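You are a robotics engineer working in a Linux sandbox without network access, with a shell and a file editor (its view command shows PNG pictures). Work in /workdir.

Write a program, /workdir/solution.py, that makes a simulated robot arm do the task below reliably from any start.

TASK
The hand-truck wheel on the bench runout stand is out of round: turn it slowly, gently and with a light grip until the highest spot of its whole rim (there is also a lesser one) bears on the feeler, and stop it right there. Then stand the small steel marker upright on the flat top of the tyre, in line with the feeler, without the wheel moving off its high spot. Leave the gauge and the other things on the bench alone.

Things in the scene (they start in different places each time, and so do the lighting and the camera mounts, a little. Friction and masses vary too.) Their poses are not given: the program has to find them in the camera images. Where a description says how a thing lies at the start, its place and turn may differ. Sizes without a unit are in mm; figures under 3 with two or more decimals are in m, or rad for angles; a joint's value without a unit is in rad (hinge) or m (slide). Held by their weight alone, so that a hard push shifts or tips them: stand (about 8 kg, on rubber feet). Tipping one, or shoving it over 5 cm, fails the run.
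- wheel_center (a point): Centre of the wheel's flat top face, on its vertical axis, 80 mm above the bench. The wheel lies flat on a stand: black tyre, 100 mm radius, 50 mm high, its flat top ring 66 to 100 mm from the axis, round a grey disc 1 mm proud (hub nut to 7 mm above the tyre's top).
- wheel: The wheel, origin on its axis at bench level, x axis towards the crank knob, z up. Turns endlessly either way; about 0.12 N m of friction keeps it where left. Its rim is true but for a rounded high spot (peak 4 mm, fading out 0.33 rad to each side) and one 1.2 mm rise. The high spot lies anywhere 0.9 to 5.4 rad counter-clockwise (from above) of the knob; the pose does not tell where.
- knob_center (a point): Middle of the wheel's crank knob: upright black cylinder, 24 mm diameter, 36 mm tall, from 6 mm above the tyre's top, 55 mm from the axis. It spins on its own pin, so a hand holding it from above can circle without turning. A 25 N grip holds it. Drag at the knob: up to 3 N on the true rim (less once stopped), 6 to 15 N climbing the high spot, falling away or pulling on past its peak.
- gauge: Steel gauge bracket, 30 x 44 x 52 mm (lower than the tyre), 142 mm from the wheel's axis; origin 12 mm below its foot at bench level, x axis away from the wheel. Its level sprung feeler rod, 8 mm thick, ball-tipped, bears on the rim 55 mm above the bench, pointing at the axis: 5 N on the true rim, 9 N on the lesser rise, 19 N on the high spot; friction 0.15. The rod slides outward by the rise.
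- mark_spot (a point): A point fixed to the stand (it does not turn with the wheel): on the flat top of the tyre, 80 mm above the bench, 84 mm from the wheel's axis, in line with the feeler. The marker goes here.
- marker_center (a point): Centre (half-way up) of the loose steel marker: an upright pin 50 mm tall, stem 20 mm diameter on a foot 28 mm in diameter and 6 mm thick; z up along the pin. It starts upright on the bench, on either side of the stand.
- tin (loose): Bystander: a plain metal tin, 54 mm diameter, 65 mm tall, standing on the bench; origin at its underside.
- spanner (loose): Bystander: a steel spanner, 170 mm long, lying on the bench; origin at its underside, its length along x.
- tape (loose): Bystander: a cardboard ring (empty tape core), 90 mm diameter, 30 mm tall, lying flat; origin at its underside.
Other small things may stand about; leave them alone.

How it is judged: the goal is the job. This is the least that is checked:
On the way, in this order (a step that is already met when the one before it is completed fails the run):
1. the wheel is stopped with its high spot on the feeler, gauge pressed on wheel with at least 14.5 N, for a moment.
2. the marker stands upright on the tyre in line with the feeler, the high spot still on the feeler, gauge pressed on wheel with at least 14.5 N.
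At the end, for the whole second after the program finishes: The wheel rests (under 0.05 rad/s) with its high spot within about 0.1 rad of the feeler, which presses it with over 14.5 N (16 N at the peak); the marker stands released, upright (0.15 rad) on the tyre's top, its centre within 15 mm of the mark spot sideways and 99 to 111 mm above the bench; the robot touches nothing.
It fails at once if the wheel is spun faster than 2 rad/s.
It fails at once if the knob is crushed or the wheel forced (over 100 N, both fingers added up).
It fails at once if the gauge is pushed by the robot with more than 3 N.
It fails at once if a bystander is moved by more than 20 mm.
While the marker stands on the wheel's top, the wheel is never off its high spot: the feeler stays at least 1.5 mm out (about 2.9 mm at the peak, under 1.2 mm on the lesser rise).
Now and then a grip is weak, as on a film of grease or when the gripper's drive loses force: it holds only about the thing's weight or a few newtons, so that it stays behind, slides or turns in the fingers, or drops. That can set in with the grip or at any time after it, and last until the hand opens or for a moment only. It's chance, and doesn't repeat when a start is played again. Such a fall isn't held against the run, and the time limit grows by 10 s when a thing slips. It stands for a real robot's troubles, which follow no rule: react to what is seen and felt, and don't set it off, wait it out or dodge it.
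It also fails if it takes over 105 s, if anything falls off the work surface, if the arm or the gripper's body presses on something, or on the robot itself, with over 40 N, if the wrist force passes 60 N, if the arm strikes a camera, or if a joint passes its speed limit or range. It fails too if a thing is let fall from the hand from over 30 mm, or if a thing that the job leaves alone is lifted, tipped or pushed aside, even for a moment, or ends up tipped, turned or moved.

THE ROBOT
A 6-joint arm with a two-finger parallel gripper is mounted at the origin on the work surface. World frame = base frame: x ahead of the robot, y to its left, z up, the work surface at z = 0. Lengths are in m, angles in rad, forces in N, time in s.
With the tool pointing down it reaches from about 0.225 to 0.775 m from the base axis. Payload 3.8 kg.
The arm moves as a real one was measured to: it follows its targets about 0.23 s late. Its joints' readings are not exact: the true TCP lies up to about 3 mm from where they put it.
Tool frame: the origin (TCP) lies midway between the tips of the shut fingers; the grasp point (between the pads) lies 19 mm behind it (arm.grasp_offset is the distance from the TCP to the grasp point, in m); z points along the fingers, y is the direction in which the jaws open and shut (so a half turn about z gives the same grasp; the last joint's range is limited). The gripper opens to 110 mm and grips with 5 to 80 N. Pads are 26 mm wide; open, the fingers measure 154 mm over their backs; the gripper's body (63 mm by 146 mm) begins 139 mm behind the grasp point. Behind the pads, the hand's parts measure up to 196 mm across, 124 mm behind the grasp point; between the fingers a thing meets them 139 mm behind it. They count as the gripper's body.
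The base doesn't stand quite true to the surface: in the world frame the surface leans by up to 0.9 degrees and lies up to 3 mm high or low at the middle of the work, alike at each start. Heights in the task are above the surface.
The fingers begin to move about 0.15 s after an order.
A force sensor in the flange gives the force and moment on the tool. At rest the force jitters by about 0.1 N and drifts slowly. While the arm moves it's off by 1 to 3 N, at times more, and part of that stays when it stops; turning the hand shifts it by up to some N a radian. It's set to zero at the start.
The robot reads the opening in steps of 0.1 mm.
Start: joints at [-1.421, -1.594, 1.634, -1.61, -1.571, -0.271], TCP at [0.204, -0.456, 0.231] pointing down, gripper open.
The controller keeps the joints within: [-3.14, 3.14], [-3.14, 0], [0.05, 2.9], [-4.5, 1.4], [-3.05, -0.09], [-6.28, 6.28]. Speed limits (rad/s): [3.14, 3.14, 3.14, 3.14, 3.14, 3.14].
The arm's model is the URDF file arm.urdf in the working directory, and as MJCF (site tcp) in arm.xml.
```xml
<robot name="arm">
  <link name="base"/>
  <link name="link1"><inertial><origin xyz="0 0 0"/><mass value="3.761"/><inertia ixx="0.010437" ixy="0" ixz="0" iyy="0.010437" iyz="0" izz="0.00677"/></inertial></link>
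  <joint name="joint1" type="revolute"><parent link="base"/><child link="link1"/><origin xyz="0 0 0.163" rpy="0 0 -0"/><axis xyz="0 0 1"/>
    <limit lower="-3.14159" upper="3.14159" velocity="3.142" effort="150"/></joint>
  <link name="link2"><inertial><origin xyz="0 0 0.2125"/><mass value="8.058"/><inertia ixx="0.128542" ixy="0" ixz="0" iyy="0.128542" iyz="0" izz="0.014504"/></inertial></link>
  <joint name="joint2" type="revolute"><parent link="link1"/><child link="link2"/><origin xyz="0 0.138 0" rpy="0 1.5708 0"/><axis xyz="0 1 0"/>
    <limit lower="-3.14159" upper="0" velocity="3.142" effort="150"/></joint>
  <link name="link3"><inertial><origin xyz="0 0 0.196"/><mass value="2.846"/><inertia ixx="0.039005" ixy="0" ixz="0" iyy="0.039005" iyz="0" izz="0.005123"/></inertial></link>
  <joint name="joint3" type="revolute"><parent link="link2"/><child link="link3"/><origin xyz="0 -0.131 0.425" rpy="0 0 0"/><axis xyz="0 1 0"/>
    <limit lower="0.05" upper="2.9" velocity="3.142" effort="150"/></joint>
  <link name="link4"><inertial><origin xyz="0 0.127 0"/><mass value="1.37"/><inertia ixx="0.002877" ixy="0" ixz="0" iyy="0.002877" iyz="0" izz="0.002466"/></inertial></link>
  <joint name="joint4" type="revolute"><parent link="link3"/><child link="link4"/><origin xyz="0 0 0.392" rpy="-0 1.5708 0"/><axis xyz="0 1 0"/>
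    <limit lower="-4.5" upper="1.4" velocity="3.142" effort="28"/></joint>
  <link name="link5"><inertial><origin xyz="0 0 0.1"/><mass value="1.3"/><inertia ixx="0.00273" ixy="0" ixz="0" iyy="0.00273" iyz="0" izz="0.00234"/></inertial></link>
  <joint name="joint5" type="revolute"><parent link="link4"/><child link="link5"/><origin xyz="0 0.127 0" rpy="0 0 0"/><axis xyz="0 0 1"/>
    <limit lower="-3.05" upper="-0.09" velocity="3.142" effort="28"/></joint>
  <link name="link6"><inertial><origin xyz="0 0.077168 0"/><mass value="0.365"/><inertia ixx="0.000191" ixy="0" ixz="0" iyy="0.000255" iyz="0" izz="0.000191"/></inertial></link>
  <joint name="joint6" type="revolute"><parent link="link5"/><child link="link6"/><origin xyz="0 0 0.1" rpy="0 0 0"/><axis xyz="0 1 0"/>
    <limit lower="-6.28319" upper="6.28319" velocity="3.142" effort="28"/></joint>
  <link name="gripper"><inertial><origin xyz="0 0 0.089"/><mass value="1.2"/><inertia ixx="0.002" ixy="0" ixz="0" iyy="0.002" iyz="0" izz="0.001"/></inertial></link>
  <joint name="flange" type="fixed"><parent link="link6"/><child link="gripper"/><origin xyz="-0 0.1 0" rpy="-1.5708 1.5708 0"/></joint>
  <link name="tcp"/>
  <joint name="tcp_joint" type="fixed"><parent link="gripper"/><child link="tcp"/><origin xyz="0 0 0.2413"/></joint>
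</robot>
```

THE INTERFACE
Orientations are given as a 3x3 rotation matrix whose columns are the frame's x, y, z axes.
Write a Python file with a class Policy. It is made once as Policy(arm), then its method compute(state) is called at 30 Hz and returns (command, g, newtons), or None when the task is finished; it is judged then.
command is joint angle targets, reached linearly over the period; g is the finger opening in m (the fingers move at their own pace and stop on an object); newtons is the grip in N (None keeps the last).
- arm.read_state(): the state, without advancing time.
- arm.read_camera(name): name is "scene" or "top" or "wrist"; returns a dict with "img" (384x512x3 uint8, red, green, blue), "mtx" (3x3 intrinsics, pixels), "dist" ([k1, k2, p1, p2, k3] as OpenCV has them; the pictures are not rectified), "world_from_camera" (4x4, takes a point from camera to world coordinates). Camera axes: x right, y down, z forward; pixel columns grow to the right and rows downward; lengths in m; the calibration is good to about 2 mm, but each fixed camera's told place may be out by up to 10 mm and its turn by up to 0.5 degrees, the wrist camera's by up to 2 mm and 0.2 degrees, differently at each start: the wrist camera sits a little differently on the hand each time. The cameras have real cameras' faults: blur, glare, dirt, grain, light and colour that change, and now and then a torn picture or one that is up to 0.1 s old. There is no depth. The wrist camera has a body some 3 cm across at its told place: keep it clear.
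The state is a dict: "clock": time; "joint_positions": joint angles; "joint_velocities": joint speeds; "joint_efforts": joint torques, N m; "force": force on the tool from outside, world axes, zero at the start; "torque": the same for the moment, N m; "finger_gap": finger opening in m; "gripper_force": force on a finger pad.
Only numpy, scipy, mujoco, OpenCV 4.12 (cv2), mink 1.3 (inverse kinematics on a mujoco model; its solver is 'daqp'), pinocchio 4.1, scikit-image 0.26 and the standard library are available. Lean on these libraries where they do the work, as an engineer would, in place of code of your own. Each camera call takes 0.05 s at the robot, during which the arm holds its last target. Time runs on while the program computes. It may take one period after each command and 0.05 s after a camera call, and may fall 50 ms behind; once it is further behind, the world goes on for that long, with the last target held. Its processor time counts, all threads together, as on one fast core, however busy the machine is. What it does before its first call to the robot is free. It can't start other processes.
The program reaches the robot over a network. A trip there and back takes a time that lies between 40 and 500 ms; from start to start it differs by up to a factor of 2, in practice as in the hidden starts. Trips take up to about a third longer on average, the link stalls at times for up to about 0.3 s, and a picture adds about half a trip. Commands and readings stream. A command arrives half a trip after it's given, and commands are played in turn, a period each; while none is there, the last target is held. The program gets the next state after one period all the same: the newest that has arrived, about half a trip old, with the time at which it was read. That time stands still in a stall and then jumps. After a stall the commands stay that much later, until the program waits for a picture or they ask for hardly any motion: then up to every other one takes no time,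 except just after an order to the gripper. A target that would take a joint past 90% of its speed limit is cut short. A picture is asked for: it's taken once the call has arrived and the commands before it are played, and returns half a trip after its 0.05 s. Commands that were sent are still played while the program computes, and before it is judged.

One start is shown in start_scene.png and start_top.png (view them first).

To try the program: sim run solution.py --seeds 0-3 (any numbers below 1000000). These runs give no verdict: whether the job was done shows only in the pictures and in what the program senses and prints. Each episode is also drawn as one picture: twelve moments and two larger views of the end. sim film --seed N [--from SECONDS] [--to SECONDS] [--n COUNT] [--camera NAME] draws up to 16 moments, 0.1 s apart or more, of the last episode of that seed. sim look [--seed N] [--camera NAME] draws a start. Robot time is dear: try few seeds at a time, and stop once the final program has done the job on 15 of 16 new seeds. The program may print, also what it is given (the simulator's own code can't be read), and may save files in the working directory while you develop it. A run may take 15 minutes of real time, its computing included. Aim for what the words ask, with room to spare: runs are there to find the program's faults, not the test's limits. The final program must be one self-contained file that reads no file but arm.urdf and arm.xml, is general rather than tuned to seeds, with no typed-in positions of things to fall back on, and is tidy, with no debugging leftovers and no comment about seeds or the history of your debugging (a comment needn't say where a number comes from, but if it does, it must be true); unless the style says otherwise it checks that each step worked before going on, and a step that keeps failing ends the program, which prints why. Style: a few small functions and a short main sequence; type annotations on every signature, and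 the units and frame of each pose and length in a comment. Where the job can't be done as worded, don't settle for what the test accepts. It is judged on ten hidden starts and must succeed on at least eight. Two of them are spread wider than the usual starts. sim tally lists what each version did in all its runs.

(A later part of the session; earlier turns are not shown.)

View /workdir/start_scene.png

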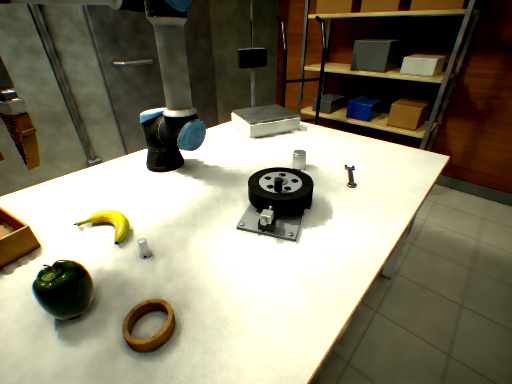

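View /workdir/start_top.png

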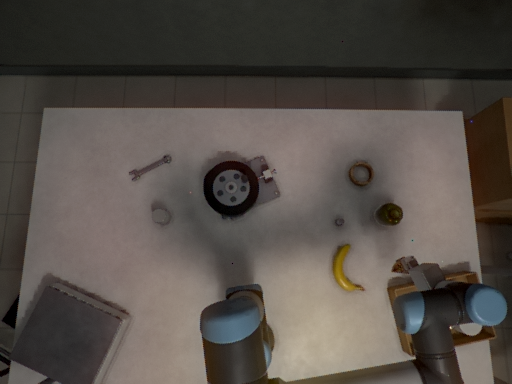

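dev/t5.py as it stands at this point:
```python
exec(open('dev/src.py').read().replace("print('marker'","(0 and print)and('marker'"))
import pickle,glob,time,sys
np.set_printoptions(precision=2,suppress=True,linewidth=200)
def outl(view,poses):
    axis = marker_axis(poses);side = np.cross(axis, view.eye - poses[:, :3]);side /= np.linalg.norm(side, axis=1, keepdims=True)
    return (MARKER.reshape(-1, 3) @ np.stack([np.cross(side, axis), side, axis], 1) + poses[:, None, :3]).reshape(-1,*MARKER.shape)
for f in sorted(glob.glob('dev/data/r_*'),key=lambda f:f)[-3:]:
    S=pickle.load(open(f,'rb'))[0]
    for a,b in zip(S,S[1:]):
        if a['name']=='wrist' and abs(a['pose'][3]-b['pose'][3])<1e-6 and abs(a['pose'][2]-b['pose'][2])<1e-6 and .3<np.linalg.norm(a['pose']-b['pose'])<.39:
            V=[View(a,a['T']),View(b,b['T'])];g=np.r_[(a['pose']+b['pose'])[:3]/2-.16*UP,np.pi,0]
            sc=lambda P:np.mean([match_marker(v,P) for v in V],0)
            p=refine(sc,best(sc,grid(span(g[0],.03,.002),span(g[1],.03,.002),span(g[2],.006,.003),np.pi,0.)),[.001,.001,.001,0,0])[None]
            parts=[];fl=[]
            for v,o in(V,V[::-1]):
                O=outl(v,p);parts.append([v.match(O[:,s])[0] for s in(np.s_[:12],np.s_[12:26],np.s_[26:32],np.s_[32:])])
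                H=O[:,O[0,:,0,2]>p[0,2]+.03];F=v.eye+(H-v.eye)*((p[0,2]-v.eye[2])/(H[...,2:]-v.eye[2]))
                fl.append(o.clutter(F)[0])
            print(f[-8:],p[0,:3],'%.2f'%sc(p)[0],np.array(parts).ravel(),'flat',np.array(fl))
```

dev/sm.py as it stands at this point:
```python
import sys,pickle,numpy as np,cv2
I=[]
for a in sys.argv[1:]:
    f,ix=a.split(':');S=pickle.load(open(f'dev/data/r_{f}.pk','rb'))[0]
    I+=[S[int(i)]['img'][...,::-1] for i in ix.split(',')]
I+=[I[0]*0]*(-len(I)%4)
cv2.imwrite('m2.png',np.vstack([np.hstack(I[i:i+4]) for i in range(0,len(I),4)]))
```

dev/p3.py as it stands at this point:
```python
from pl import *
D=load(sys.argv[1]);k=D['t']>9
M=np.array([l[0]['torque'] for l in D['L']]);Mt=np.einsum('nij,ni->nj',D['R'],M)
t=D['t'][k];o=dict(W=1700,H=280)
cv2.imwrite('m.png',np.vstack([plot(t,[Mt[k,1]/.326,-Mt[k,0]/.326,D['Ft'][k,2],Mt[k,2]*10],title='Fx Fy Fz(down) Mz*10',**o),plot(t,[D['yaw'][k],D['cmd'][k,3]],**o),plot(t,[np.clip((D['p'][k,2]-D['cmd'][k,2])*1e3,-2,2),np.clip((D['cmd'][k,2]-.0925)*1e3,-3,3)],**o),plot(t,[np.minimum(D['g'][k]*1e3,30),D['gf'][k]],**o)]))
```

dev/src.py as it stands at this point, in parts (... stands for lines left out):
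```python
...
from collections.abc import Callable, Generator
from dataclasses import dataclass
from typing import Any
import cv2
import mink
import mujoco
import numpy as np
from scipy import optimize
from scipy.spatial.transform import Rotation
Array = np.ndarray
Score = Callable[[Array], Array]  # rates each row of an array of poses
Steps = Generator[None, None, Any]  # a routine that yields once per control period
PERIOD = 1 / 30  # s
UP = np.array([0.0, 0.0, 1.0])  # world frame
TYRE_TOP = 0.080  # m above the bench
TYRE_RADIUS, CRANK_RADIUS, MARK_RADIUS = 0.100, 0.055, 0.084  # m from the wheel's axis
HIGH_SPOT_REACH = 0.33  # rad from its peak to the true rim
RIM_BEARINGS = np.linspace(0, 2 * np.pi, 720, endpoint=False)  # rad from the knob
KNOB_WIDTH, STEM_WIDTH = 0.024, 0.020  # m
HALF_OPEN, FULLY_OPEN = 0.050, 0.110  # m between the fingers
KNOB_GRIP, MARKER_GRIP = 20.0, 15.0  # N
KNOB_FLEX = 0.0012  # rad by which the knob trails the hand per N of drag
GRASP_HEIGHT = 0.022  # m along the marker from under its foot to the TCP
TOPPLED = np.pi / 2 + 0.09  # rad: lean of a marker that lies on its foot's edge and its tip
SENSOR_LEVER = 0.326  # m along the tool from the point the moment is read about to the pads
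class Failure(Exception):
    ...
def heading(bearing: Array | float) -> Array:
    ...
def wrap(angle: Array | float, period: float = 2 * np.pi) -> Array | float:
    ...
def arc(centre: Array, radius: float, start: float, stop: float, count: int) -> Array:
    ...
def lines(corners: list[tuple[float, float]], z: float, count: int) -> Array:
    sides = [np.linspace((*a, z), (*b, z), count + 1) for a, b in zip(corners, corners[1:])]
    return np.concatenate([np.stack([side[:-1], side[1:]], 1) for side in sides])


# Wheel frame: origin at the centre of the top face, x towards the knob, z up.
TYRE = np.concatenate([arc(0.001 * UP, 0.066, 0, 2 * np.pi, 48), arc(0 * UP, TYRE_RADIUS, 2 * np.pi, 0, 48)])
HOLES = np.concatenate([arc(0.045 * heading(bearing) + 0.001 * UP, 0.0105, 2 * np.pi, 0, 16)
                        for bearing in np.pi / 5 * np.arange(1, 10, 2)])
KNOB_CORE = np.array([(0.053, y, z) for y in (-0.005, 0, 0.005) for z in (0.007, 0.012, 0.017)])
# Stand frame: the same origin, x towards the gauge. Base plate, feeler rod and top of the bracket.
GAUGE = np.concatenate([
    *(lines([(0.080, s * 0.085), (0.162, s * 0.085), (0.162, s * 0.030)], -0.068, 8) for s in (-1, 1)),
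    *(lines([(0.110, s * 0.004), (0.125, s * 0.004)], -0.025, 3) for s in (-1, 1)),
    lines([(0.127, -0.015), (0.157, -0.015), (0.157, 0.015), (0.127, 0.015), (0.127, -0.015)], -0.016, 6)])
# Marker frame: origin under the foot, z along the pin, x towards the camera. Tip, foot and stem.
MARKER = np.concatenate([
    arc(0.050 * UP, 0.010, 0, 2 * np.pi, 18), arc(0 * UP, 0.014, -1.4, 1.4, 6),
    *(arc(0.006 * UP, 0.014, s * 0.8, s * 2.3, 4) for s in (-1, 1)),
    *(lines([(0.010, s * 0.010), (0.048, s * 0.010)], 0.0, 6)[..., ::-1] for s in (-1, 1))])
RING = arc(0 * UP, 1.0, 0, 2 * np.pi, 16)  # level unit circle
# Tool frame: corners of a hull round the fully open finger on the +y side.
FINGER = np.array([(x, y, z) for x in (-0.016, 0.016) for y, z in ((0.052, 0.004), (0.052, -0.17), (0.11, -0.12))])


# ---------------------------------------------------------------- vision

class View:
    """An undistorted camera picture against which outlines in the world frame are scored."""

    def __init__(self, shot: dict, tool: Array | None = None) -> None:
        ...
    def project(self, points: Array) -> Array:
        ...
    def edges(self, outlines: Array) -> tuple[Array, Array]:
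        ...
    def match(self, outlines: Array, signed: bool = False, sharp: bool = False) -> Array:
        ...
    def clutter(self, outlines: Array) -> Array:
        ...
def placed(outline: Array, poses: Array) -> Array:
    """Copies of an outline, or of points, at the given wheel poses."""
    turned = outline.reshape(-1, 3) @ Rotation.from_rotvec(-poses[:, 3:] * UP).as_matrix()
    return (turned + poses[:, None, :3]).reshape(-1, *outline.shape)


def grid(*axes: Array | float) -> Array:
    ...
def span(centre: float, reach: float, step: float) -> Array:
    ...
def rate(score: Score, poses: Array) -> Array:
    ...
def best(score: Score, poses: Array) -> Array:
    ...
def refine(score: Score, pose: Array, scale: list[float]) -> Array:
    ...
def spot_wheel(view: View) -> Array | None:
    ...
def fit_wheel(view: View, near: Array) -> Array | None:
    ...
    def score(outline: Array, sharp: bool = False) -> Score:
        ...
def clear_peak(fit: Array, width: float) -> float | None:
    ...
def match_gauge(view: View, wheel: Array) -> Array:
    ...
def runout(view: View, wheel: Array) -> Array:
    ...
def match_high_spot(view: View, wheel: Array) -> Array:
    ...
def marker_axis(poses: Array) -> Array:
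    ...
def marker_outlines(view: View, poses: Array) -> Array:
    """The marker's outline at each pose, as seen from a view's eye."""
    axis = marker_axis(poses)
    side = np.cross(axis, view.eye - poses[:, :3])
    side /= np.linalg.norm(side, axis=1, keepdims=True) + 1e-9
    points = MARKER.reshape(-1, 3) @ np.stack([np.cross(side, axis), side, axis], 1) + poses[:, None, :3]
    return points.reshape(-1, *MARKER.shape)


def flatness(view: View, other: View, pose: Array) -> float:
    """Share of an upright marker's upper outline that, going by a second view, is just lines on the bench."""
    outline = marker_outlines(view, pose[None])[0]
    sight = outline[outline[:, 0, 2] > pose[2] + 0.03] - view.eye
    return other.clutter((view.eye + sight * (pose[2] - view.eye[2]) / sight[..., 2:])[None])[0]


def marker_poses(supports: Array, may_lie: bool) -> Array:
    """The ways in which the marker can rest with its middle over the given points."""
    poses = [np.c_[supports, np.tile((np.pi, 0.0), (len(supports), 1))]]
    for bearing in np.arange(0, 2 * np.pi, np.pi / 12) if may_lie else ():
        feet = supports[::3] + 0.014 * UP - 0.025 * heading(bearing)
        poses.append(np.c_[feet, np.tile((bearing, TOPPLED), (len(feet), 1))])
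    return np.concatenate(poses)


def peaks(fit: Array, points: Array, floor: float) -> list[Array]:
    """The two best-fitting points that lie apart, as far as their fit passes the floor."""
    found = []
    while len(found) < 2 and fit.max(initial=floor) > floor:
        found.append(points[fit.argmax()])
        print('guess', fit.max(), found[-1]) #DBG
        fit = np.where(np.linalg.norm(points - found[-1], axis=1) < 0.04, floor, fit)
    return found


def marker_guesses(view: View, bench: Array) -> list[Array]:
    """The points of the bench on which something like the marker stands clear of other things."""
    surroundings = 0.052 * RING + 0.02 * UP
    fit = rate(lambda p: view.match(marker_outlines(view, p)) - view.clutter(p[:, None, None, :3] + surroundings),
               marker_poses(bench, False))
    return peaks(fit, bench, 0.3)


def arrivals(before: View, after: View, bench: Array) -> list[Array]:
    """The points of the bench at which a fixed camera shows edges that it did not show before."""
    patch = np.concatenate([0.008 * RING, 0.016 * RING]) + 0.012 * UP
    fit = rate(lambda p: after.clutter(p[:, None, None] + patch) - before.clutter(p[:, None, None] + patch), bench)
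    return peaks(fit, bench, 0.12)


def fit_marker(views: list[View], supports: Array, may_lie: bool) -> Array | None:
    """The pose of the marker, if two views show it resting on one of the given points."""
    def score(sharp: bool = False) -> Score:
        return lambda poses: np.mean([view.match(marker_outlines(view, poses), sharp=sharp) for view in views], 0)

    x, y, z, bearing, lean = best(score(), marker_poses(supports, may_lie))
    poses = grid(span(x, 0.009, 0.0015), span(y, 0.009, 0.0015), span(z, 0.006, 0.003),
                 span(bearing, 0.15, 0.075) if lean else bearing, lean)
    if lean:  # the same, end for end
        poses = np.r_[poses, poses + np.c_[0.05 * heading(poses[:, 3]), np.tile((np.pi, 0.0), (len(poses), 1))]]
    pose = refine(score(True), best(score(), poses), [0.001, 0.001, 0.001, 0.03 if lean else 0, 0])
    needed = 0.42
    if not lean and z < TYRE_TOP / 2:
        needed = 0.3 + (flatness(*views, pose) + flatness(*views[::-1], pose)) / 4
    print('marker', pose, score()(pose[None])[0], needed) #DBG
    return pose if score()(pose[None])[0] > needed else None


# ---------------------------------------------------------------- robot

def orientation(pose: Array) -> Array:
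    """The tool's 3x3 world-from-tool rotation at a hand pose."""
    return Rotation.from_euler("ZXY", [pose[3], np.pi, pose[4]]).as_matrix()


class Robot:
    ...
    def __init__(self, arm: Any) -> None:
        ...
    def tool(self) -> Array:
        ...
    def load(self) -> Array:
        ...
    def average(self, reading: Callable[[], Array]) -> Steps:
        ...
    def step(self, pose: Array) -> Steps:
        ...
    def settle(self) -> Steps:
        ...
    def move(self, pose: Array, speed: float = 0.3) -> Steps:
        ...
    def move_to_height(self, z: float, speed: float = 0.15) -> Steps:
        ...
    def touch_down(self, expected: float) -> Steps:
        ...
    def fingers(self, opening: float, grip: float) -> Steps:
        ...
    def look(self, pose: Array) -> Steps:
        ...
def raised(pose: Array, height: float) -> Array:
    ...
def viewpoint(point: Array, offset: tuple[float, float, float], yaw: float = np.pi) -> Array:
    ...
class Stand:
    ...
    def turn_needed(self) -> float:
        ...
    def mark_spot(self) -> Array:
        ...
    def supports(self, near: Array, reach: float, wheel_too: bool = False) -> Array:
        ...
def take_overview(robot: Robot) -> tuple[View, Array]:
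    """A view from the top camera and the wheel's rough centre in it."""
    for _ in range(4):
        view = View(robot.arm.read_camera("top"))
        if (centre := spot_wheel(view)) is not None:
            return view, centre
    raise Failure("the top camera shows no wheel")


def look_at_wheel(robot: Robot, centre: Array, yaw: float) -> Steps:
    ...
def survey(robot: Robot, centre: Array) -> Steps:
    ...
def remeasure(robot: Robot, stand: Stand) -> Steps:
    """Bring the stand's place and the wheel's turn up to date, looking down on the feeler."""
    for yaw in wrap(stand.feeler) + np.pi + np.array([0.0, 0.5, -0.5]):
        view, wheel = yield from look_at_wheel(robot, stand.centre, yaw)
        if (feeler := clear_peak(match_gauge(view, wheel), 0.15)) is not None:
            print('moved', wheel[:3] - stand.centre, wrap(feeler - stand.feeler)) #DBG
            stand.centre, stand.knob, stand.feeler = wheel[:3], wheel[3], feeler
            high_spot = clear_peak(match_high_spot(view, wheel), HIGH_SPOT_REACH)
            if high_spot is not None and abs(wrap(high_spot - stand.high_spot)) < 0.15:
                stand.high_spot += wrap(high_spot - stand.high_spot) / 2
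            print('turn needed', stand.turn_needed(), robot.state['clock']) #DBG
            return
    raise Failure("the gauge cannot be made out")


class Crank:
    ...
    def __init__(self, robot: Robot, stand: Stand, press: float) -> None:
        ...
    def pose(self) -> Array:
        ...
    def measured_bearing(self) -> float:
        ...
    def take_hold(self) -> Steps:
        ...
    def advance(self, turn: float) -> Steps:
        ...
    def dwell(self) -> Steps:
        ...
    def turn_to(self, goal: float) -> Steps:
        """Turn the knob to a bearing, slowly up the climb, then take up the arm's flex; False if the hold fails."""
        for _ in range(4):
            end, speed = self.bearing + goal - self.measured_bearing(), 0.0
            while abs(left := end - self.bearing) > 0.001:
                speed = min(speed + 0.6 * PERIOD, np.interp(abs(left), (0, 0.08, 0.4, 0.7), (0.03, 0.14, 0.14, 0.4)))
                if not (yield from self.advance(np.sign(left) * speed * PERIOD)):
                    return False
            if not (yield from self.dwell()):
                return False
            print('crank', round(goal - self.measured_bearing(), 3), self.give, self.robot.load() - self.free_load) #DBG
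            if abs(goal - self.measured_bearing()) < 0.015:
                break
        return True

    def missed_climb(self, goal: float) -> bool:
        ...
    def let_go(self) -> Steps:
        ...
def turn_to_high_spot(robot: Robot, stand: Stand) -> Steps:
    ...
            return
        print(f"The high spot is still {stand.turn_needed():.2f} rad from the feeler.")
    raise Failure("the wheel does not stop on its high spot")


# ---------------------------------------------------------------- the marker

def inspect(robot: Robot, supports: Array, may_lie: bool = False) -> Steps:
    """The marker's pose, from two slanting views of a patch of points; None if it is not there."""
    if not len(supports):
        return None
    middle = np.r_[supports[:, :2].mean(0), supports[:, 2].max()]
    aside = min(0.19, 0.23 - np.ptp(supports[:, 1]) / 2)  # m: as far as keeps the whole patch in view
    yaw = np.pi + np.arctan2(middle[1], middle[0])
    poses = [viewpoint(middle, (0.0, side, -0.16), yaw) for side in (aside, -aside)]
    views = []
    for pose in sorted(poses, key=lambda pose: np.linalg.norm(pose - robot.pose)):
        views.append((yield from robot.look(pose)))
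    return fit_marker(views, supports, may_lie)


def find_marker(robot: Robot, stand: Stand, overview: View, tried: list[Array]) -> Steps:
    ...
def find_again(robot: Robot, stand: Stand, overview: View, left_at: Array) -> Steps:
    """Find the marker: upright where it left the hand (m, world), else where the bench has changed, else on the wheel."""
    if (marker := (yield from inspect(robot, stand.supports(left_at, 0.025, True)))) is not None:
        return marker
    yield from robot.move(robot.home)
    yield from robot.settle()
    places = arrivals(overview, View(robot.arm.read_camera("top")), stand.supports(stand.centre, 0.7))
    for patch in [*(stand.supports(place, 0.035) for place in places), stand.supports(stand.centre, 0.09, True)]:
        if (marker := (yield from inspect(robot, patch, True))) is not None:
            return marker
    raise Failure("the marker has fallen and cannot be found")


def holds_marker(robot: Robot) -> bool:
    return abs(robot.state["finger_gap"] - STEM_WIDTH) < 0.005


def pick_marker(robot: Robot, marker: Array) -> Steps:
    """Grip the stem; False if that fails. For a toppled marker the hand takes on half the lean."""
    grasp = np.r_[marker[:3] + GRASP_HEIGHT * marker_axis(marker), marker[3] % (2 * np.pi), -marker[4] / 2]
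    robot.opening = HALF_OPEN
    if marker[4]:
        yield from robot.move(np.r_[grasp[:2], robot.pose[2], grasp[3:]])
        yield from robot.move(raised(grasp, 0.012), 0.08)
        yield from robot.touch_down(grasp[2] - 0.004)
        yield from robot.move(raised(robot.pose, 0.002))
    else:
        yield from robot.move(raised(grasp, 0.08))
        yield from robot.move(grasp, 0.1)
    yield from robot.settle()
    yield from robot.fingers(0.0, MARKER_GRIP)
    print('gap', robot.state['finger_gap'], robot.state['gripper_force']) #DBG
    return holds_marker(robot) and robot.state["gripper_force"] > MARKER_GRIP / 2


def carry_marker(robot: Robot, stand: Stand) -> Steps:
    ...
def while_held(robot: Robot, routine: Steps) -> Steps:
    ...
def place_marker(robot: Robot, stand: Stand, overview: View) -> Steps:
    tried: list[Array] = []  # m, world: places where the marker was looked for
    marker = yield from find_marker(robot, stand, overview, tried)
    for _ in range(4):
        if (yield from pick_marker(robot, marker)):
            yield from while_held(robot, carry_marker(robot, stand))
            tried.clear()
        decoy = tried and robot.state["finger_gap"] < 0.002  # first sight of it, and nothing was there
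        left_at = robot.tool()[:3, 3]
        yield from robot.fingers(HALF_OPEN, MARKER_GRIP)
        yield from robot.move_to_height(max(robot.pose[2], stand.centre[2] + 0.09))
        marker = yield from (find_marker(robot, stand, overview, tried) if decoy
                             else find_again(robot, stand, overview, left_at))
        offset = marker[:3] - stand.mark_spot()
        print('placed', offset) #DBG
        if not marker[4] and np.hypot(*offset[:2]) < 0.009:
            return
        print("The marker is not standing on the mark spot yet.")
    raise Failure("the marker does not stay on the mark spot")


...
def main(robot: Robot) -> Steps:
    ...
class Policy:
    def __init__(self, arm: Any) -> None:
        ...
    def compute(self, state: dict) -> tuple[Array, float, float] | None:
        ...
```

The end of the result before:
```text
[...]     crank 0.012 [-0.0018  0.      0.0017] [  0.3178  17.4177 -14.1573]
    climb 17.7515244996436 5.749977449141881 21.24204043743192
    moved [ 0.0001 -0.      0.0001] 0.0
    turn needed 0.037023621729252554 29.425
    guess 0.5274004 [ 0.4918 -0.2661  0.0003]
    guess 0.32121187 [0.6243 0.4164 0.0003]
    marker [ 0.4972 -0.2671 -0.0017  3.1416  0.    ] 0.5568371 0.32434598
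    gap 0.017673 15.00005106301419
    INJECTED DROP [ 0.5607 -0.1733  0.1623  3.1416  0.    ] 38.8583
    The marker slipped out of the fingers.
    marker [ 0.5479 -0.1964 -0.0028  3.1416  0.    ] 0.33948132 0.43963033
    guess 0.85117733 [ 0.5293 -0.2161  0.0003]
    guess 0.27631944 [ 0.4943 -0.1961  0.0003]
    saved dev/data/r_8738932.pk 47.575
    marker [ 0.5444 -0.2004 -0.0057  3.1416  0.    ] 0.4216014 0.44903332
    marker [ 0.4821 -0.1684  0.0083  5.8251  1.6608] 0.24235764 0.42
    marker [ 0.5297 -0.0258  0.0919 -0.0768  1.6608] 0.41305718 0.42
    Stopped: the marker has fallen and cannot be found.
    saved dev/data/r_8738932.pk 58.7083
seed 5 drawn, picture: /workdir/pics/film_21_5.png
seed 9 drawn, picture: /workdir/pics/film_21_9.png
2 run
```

```bash
cd /workdir; python dev/sm.py 8738610:-11,-9,-8,-7,-6,-5,-2,-1 8738932:-9,-8,-7,-6
```

View /workdir/m2.png

View /workdir/pics/film_21_9.png

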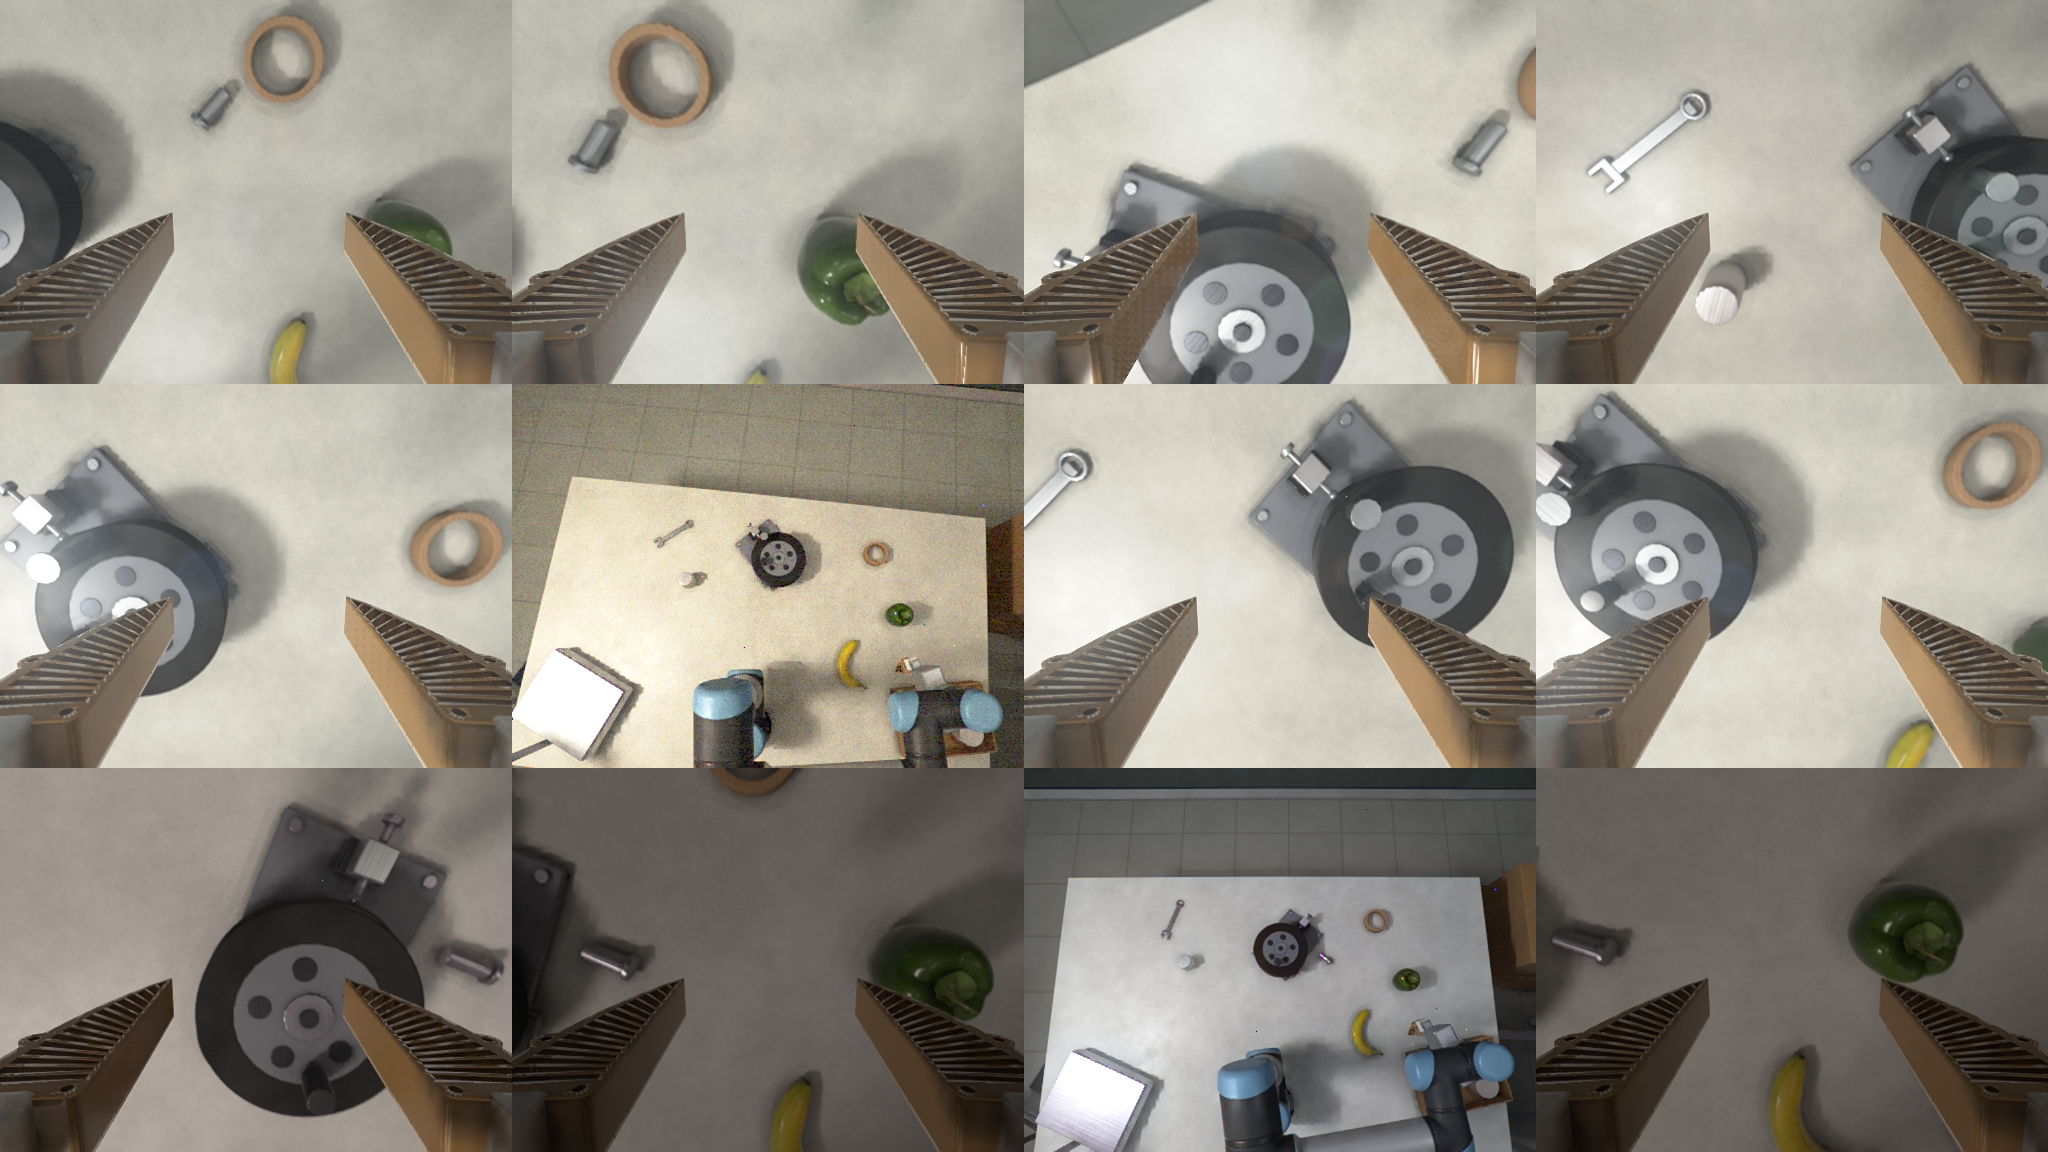

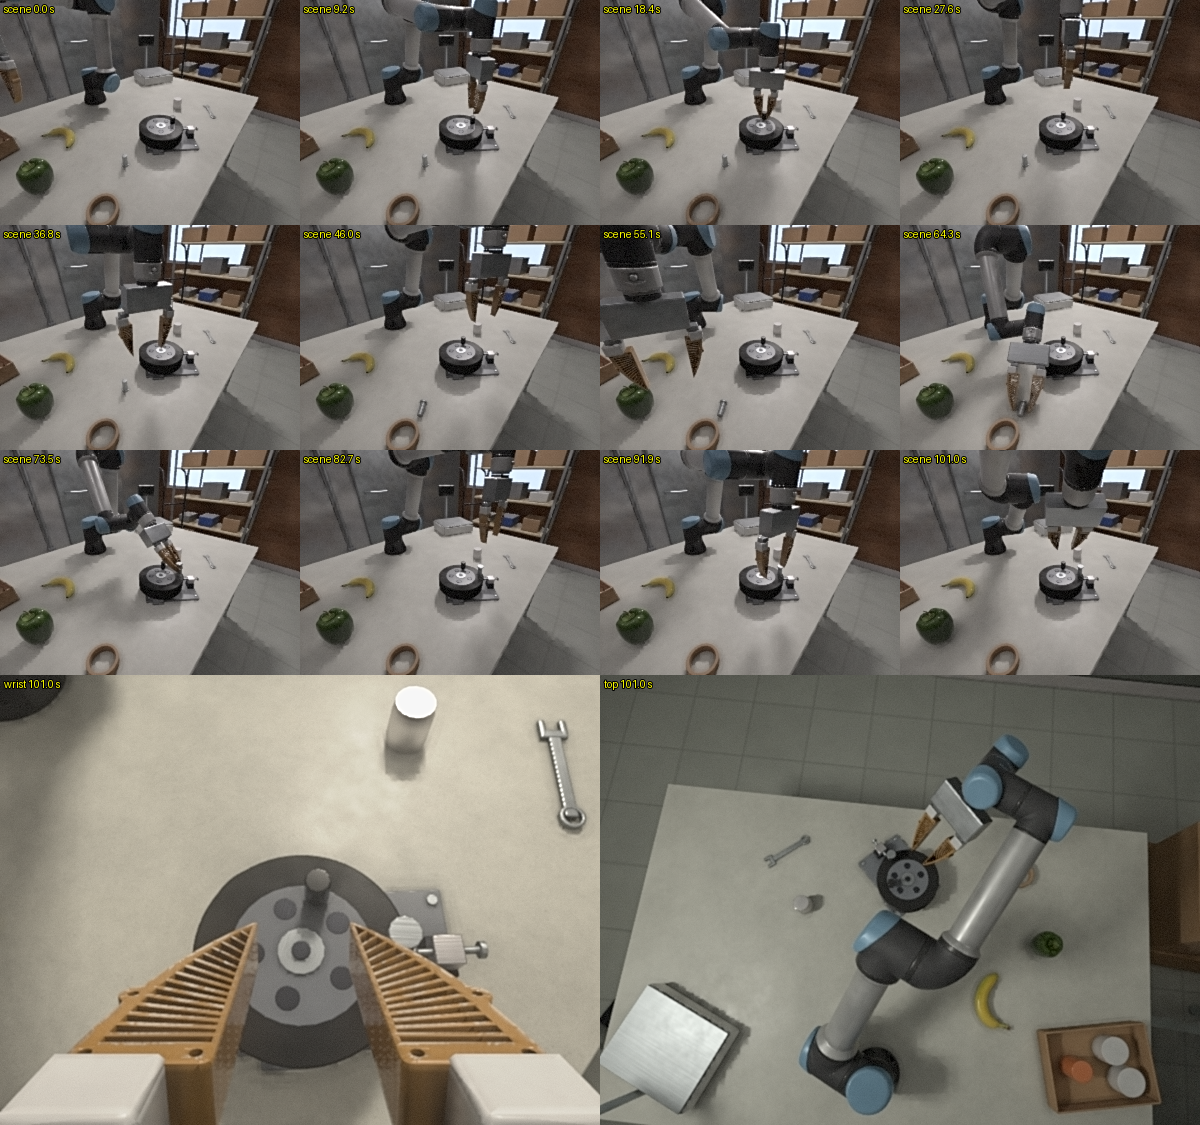

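```bash
cd /workdir; cat > dev/t7.py <<'E'
import sys;sys.path.insert(0,'dev')
exec(''.join(l for l in open('dev/src.py') if '#DBG' not in l))
import pickle,glob,pl
np.set_printoptions(precision=3,suppress=True,linewidth=200)
for f in '2175060 2174928 2175085 2174886 2179585 2180473 8738932 2179801 2179459 2179946 2180363 2182768'.split():
    D=pl.load(f'dev/data/r_{f}.pk');S=D['S'];V=[View(s,s['T']) for s in S[1:4]];c=spot_wheel(View(S[0]));W=[fit_wheel(v,c) for v in V]
    c=(W[0]+W[1])[:3]/2
    B=[RIM_BEARINGS[match_high_spot(v,w).argmax()] for v,w in zip(V,W)];G=[RIM_BEARINGS[match_gauge(v,w).argmax()] for v,w in zip(V,W)]
    b=RIM_BEARINGS[(match_high_spot(V[0],W[0])+match_high_spot(V[1],W[1])).argmax()]
    k=(D['g']<.025)&(D['t']<S[3]['t']);M=np.einsum('nij,ni->nj',D['R'],np.array([l[0]['torque'] for l in D['L']]));dr=abs(M[k,0]/.326)
    a=np.unwrap(np.arctan2(*(D['p'][k]-c)[:,1::-1].T));sg=np.sign(a[-1]-a[0]);a=a-sg*.0013*dr
    a=a-a[-8]+W[2][3]; e=sg*wrap(G[2]-B[2]-a)
    base=np.median(dr[e>.4]);top=dr[e<.2].max();i=np.flatnonzero((e<.5)&(dr>base+.3*(top-base)))[0]
    print(f,sg,'onset->peak(check view) %.3f'%e[i],'beta-check',np.array([B[0],B[1],b])-B[2],'gauge',wrap(np.array(G[:2])-G[2]))
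E
python dev/t7.py
cat > dev/t8.py <<'E'
exec(''.join(l for l in open('dev/src.py') if '#DBG' not in l))
import pickle
np.set_printoptions(precision=3,suppress=True,linewidth=200)
MARKER=np.concatenate([arc(0.050*UP,.010,-1.3,1.3,6),arc(0*UP,.014,-1.4,1.4,8),
    *(arc(0.006 * UP, 0.014, s * 0.5, s * 1.4, 3) for s in (-1, 1)),
    *(lines([(0.0, s * 0.014), (0.006, s * 0.014)], 0.0, 3)[..., ::-1] for s in (-1, 1)),
    *(lines([(0.008, s * 0.010), (0.049, s * 0.010)], 0.0, 8)[..., ::-1] for s in (-1, 1))])
out=[]
for f,i,c in(('8738610',-10,(.6375,-.2954,0)),('8738932',-9,(.53,-.216,0)),('8738932',-6,(.53,-.216,0)),('8738610',-2,(.6,-.035,.081)),('8738932',-2,(.56,-.026,.08))):
    S=pickle.load(open(f'dev/data/r_{f}.pk','rb'))[0];S=[S[i],S[i+1]];V=[View(s,s['T']) for s in S]
    sc=lambda P:np.mean([v.match(marker_outlines(v,P)) for v in V],0)
    r=.09 if c[2] else .035
    P=marker_poses(grid(span(c[0],r,.0025),span(c[1],r,.0025),c[2]),True);P=P[P[:,4]>0];p=best(sc,P)
    res=[]
    for q in(p,p+np.r_[.05*heading(p[3]),np.pi,0]):
        x,y,z,b,l=q;q=best(sc,grid(span(x,.009,.0015),span(y,.009,.0015),span(z,.006,.003),span(b,.15,.075),l));q=refine(sc,q,[.001,.001,.001,.03,0]);res.append((sc(q[None])[0],q))
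    print(f,res);q=max(res,key=lambda r:r[0])[1]
    for v in V:
        px=v.project(marker_outlines(v,q[None]))[0];m=px.mean((0,1));I=cv2.getRectSubPix(v.grey,(70,70),tuple(map(float,m)));I=cv2.cvtColor(np.uint8(np.clip(cv2.resize(I,None,fx=5,fy=5,interpolation=cv2.INTER_CUBIC)/I.max()*255,0,255)),8)
        for a in px.mean(1): cv2.circle(I,tuple(np.int32((a-m+35)*5)),2,(0,0,255),-1)
        out.append(I)
cv2.imwrite('m.png',np.vstack([np.hstack(out[::2]),np.hstack(out[1::2])]))
E
python dev/t8.py
```

View /workdir/m.png

```text
2175060 -1.0 onset->peak(check view) 0.290 beta-check [0.009 0.009 0.009] gauge [-0.009  0.   ]
2174928 -1.0 onset->peak(check view) 0.280 beta-check [ 0.017 -0.035  0.017] gauge [-0.009  0.   ]
2175085 -1.0 onset->peak(check view) 0.289 beta-check [0.017 0.087 0.026] gauge [0. 0.]
2174886 -1.0 onset->peak(check view) 0.287 beta-check [0.009 0.009 0.009] gauge [-0.009  0.   ]
2179585 -1.0 onset->peak(check view) 0.301 beta-check [0.    0.017 0.009] gauge [0.009 0.   ]
2180473 -1.0 onset->peak(check view) 0.291 beta-check [-0.017  0.017  0.009] gauge [0.    0.009]
8738932 -1.0 onset->peak(check view) 0.283 beta-check [0.009 0.009 0.009] gauge [-0.017  0.   ]
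2179801 1.0 onset->peak(check view) 0.316 beta-check [0.017 0.017 0.017] gauge [0.    0.009]
2179459 1.0 onset->peak(check view) 0.327 beta-check [0.009 0.017 0.017] gauge [0. 0.]
2179946 1.0 onset->peak(check view) 0.329 beta-check [-0.009  0.009  0.009] gauge [0. 0.]
2180363 1.0 onset->peak(check view) 0.302 beta-check [0. 0. 0.] gauge [0.026 0.009]
2182768 1.0 onset->peak(check view) 0.320 beta-check [0.009 0.052 0.017] gauge [-0.009  0.009]
8738610 [(np.float32(0.4881795), array([ 0.637, -0.291,  0.011,  5.336,  1.661])), (np.float32(0.39421588), array([ 0.669, -0.335,  0.006,  8.438,  1.661]))]
8738932 [(np.float32(0.48808342), array([ 0.523, -0.216,  0.012,  0.885,  1.661])), (np.float32(0.38267964), array([ 0.556, -0.174,  0.009,  4.033,  1.661]))]
8738932 [(np.float32(0.46357107), array([ 0.53 , -0.218,  0.014,  0.872,  1.661])), (np.float32(0.3713485), array([ 0.561, -0.187,  0.015,  4.033,  1.661]))]
8738610 [(np.float32(0.39009076), array([ 0.611, -0.038,  0.095,  2.143,  1.661])), (np.float32(0.28686607), array([0.583, 0.009, 0.102, 5.218, 1.661]))]
8738932 [(np.float32(0.35824686), array([ 0.568, -0.023,  0.093,  4.68 ,  1.661])), (np.float32(0.27643883), array([ 0.567, -0.076,  0.1  ,  7.901,  1.661]))]
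```

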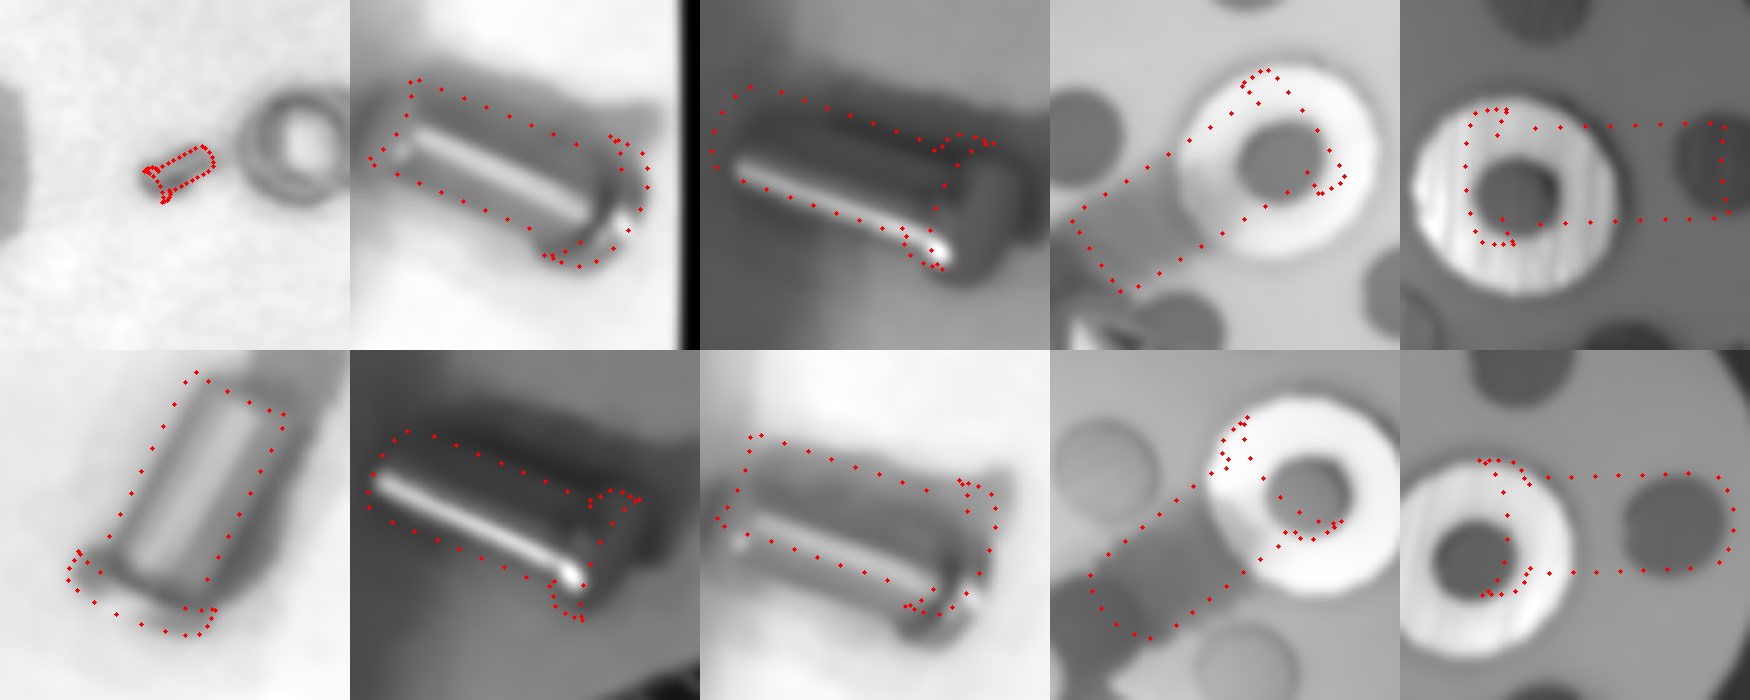

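```bash
cd /workdir; python - <<'E'
s=open('dev/src.py').read()
def R(a,b):
    global s
    assert s.count(a)==1,a
    s=s.replace(a,b)
def B(a,b,new):
    global s
    s=s[:s.index(a)]+new+s[s.index(b):]
B("# Marker frame: origin","RING =",'''# Marker frame: origin under the foot, z along the pin, x towards the camera. Tip, foot and stem.
STEM = np.concatenate([lines([(0.009, s * 0.010), (0.049, s * 0.010)], 0.0, 7)[..., ::-1] for s in (-1, 1)])
STANDING_MARKER = np.concatenate([
    arc(0.050 * UP, 0.010, 0, 2 * np.pi, 20), arc(0 * UP, 0.014, -1.4, 1.4, 7), STEM,
    *(arc(0.006 * UP, 0.014, s * 0.8, s * 2.3, 4) for s in (-1, 1))])
LYING_MARKER = np.concatenate([
    arc(0.050 * UP, 0.010, -1.3, 1.3, 6), arc(0 * UP, 0.014, -1.4, 1.4, 8), STEM,
    *(arc(0.006 * UP, 0.014, s * 0.5, s * 1.4, 3) for s in (-1, 1)),
    *(lines([(0.0, s * 0.014), (0.006, s * 0.014)], 0.0, 3)[..., ::-1] for s in (-1, 1))])
''')
R('''    """The marker's outline at each pose, as seen from a view's eye."""
''','''    """The marker's outline at poses that share one lean, as seen from a view's eye."""
    outline = LYING_MARKER if poses[0, 4] else STANDING_MARKER
''')
R("points = MARKER.reshape","points = outline.reshape")
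R("*MARKER.shape","*outline.shape")
B("def marker_poses(","def peaks(",'''def marker_poses(supports: Array, lean: float) -> Array:
    """The poses with a given lean in which the marker rests with its middle over the given points."""
    if not lean:
        return np.c_[supports, np.tile((np.pi, 0.0), (len(supports), 1))]
    index, bearing = grid(np.arange(0, len(supports), 2), np.arange(0, 2 * np.pi, np.pi / 12)).T
    return np.c_[supports[index.astype(int)] + 0.014 * UP - 0.025 * heading(bearing), bearing, np.full_like(bearing, lean)]


''')
R("marker_poses(bench, False)","marker_poses(bench, 0.0)")
B("def fit_marker(","# ---------------------------------------------------------------- robot",'''def fit_marker(views: list[View], supports: Array, lean: float) -> tuple[float, Array]:
    """The best pose with a given lean on the given points, and by how much two views bear it out (> 0: they do)."""
    def score(sharp: bool = False) -> Score:
        return lambda poses: np.mean([view.match(marker_outlines(view, poses), sharp=sharp) for view in views], 0)

    x, y, z, bearing, _ = best(score(), marker_poses(supports, lean))
    poses = grid(span(x, 0.009, 0.0015), span(y, 0.009, 0.0015), span(z, 0.006, 0.003),
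                 span(bearing, 0.15, 0.075) if lean else bearing, lean)
    if lean:  # also the same, end for end
        poses = np.r_[poses, poses + np.c_[0.05 * heading(poses[:, 3]), np.tile((np.pi, 0.0), (len(poses), 1))]]
    pose = refine(score(not lean), best(score(), poses), [0.001, 0.001, 0.001, 0.03 if lean else 0, 0])
    if z > TYRE_TOP / 2:  # on the wheel, whose own edges fit a little
        needed = 0.44
    else:
        needed = 0.36 if lean else 0.3 + (flatness(*views, pose) + flatness(*views[::-1], pose)) / 4
    print('marker', pose, score()(pose[None])[0], needed) #DBG
    return score()(pose[None])[0] - needed, pose


''')
R('''    return fit_marker(views, supports, may_lie)
''','''    margin, marker = max((fit_marker(views, supports, lean) for lean in leans), key=lambda fit: fit[0])
    return marker if margin > 0 else None
''')
R("supports: Array, may_lie: bool = False) -> Steps","supports: Array, leans: tuple[float, ...] = (0.0,)) -> Steps")
R("inspect(robot, patch, True)","inspect(robot, patch, (0.0, TOPPLED))")
B("            high_spot = clear_peak(match_high_spot(view, wheel)","            print('turn needed'","")
R('''def pick_marker(robot: Robot, marker: Array)''','''def pick_marker(robot: Robot, stand: Stand, marker: Array)''')
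R('''        yield from robot.move(np.r_[grasp[:2], robot.pose[2], grasp[3:]])
        yield from robot.move(raised(grasp, 0.012), 0.08)
''','''        knuckles = grasp[:3] + 0.07 * heading(marker[3])  # m, world: where the leaning hand rises above the tyre
        if grasp[2] < stand.centre[2] and np.hypot(*(knuckles - stand.centre)[:2]) < TYRE_RADIUS + 0.02:
            raise Failure("the toppled marker lies too close to the wheel to be righted")
        yield from robot.move(np.r_[grasp[:2], stand.centre[2] + 0.07, grasp[3:]])
        yield from robot.move(raised(grasp, 0.012), 0.08)
''')
R("pick_marker(robot, marker)","pick_marker(robot, stand, marker)")
R('''    for _ in range(4):
        if (yield from pick_marker(robot, stand, marker)):
            yield from while_held(robot, carry_marker(robot, stand))
            tried.clear()
        decoy = tried and robot.state["finger_gap"] < 0.002  # first sight of it, and nothing was there
''','''    touched = False
    for _ in range(4):
        held = yield from pick_marker(robot, stand, marker)
        touched = touched or robot.state["finger_gap"] > 0.002
        if held:
            yield from while_held(robot, carry_marker(robot, stand))
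''')
R('''        marker = yield from (find_marker(robot, stand, overview, tried) if decoy
                             else find_again(robot, stand, overview, left_at))
''','''        if touched:
            marker = yield from find_again(robot, stand, overview, left_at)
        else:
            marker = yield from find_marker(robot, stand, overview, tried)
''')
open('dev/src.py','w').write(s)
E
(cat dev/src.py dev/drop.py dev/log.py; echo DROP_AT=54) > dev/run.py; sim run dev/run.py --seeds 9,5 | grep -v -e 'wheel \[' -e '  peak '
cat > dev/weak.py <<'E'

_adv=Crank.advance;_k=[0]
def advance(self,turn):
    if turn: _k[0]+=1
    if _k[0]==60: self.robot.opening=.035;print('INJECTED KNOB SLIP')
    return (yield from _adv(self,turn))
Crank.advance=advance
E
(cat dev/src.py dev/drop.py dev/weak.py dev/log.py; echo DROP_AT=0) > dev/run2.py; sim run dev/run2.py --seeds 12 | grep -v -e 'wheel \[' -e '  peak '
```

```text
seed 9: ran (70.97 s, 1.47 s of it while the program computed)
  peaks (forces smoothed over 0.04 s; joint_speed as a share of its limit): {'wrist_N': 28.19, 'joint_speed': 0.75}
  printed:
    top 0.93459415
    [ 0.6026 -0.0353  0.0819] [ 0.0002  0.0002 -0.    ] turn 1.0795407688774148
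    crank 0.089 [-0.001   0.      0.0035] [ -1.7033 -21.5564 -14.6752]
    crank 0.01 [-0.0012  0.      0.0036] [ -0.4572 -24.6141 -13.5687]
    climb 19.581690276590248 6.354142547507949 25.695795798553846
    moved [-0.0001 -0.0001 -0.0003] 0.0
    turn needed 0.03678393397136226 26.1833
    guess 0.44637415 [ 0.59   -0.245   0.0016]
    marker [ 0.589  -0.2454 -0.0018  3.1416  0.    ] 0.5938761 0.3283227
    gap 0.019043 2.637183554470539
    marker [ 0.5884 -0.2455 -0.002   3.1416  0.    ] 0.5694447 0.32659405
    placed [-0.0734 -0.2695 -0.0836]
    The marker is not standing on the mark spot yet.
    saved dev/data/r_9117514.pk 48.8167
    gap 0.017262 14.99917385954177
    INJECTED DROP [ 0.6133 -0.1543  0.1636  3.1416  0.    ] 53.475
    The marker slipped out of the fingers.
    marker [ 0.6124 -0.1549  0.001   3.1416  0.    ] 0.05233702 0.34429392
    guess 0.59008896 [ 0.6575 -0.3029  0.0016]
    guess 0.44597387 [ 0.6375 -0.2679  0.0016]
    marker [ 0.6823 -0.3159 -0.0007  3.1416  0.    ] 0.10604714 0.36680844
    marker [ 0.6243 -0.2707  0.0095  5.3968  1.6608] 0.5239442 0.36
    placed [-0.0376 -0.2947 -0.0721]
    The marker is not standing on the mark spot yet.
    Stopped: the hand cannot reach [ 0.647 -0.264  0.153  5.003 -0.709].
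    saved dev/data/r_9117514.pk 69.5
seed 5: ran (73.49 s, 1.82 s of it while the program computed)
  peaks (forces smoothed over 0.04 s; joint_speed as a share of its limit): {'wrist_N': 26.76, 'joint_speed': 0.74}
  printed:
    top 0.97013503
    [ 0.5593 -0.0261  0.0801] [ 0.001  -0.0003 -0.    ] turn -2.218279955462018
    crank -0.077 [-0.0018  0.      0.0019] [  0.2426  21.0356 -14.1355]
    crank 0.01 [-0.0019  0.      0.0018] [  0.2958  18.5341 -14.1481]
    climb 17.779171138503223 5.804170873872564 21.472298528384357
    moved [-0.     -0.     -0.0001] 0.0
    turn needed 0.041287126689654396 29.125
    The high spot is still 0.04 rad from the feeler.
    crank 0.039 [0.0009 0.     0.0016] [  1.226    9.9243 -14.8413]
    crank 0.039 [0.001  0.     0.0017] [ -0.0082  20.8222 -16.0574]
    crank -0.071 [0.0011 0.     0.0019] [  0.8671   1.518  -14.7493]
    crank -0.012 [0.0013 0.     0.002 ] [  0.6647  -1.9073 -15.8924]
    climb 0 0 20.965960167298668
    moved [ 0.0001  0.0001 -0.0001] -0.008726646259971993
    turn needed 0.006750252485050012 45.325
    guess 0.52674997 [ 0.4869 -0.261  -0.0001]
    guess 0.3312671 [ 0.6244  0.4165 -0.0001]
    saved dev/data/r_9117514.pk 46.775
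    marker [ 0.4966 -0.267  -0.0012  3.1416  0.    ] 0.53544813 0.32640478
    gap 0.017673 15.000035364646465
    INJECTED DROP [ 0.5602 -0.1735  0.1619  3.1416  0.    ] 55.25
    The marker slipped out of the fingers.
    marker [ 0.5544 -0.1757 -0.0011  3.1416  0.    ] 0.34347877 0.3924678
    guess 0.639252 [ 0.5594 -0.2235 -0.0001]
    guess 0.21620023 [ 0.5419 -0.171  -0.0001]
    marker [ 0.5685 -0.2251 -0.0059  3.1416  0.    ] 0.19487356 0.35998183
    marker [ 0.5692 -0.2311  0.0083  1.7756  1.6608] 0.31142804 0.36
    marker [ 0.5537 -0.1761 -0.0018  3.1416  0.    ] 0.3386776 0.3841725
    marker [ 0.5694 -0.2245  0.0081  1.8245  1.6608] 0.3764217 0.36
    placed [-0.0544 -0.1445 -0.0718]
    The marker is not standing on the mark spot yet.
    Stopped: the toppled marker lies too close to the wheel to be righted.
    saved dev/data/r_9117514.pk 71.6667
seed 5 drawn, picture: /workdir/pics/film_23_5.png
seed 9 drawn, picture: /workdir/pics/film_23_9.png
2 run
seed 12: ran (85.91 s, 0.68 s of it while the program computed)
  peaks (forces smoothed over 0.04 s; joint_speed as a share of its limit): {'wrist_N': 31.39, 'joint_speed': 0.76}
  printed:
    top 0.9560026
    [ 0.513  -0.0161  0.0822] [ 0.     -0.0014 -0.    ] turn -1.815004619406434
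    INJECTED KNOB SLIP
    moved [ 0.     -0.0001 -0.0003] 0.0
    turn needed -1.1713130945211028 17.425
    The high spot is still -1.17 rad from the feeler.
    crank -0.114 [-0.0007  0.      0.0039] [ -0.9793  26.0001 -15.565 ]
    crank 0.014 [-0.0011  0.      0.0035] [ -0.5871  22.503  -15.7278]
    climb 22.111201409065746 6.43731127124698 26.719448150968212
    moved [-0.      0.0001 -0.0001] 0.0
    turn needed 0.01927077295167834 37.0083
    guess 0.5894907 [0.5555 0.4539 0.0018]
    guess 0.46062568 [0.668  0.3614 0.0018]
    marker [ 0.5721  0.452  -0.0024  3.1416  0.    ] 0.28494912 0.4122581
    marker [ 0.6441  0.3893 -0.0038  3.1416  0.    ] 0.20412678 0.438297
    saved dev/data/r_9253819.pk 47.8583
    guess 0.34458494 [0.5575 0.45   0.0018]
    guess 0.3356974 [0.595  0.325  0.0018]
    marker [0.5932 0.3299 0.0012 3.1416 0.    ] 0.57064784 0.33291605
    gap 0.017673 14.98914642026648
    INJECTED DROP [0.5932 0.3299 0.0235 3.1416 0.    ] 57.325
    The marker slipped out of the fingers.
    marker [0.5928 0.3321 0.0014 3.1416 0.    ] 0.5502224 0.33649394
    placed [ 0.0078  0.3915 -0.0804]
    The marker is not standing on the mark spot yet.
    gap 0.017673 14.98944401188055
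    touch -0.0044870138537899396 3.62785847435764
    marker [ 0.5857 -0.0578  0.0838  3.1416  0.    ] 0.51480395 0.44
    placed [0.0006 0.0015 0.002 ]
    moved [ 0.0001 -0.0001  0.0004] 0.0
    turn needed 0.018521558536335192 84.2417
    Done: the marker stands on the tyre, the high spot 0.019 rad from the feeler.
    saved dev/data/r_9253819.pk 84.2417
seed 12 drawn, picture: /workdir/pics/film_24_12.png
1 run
```

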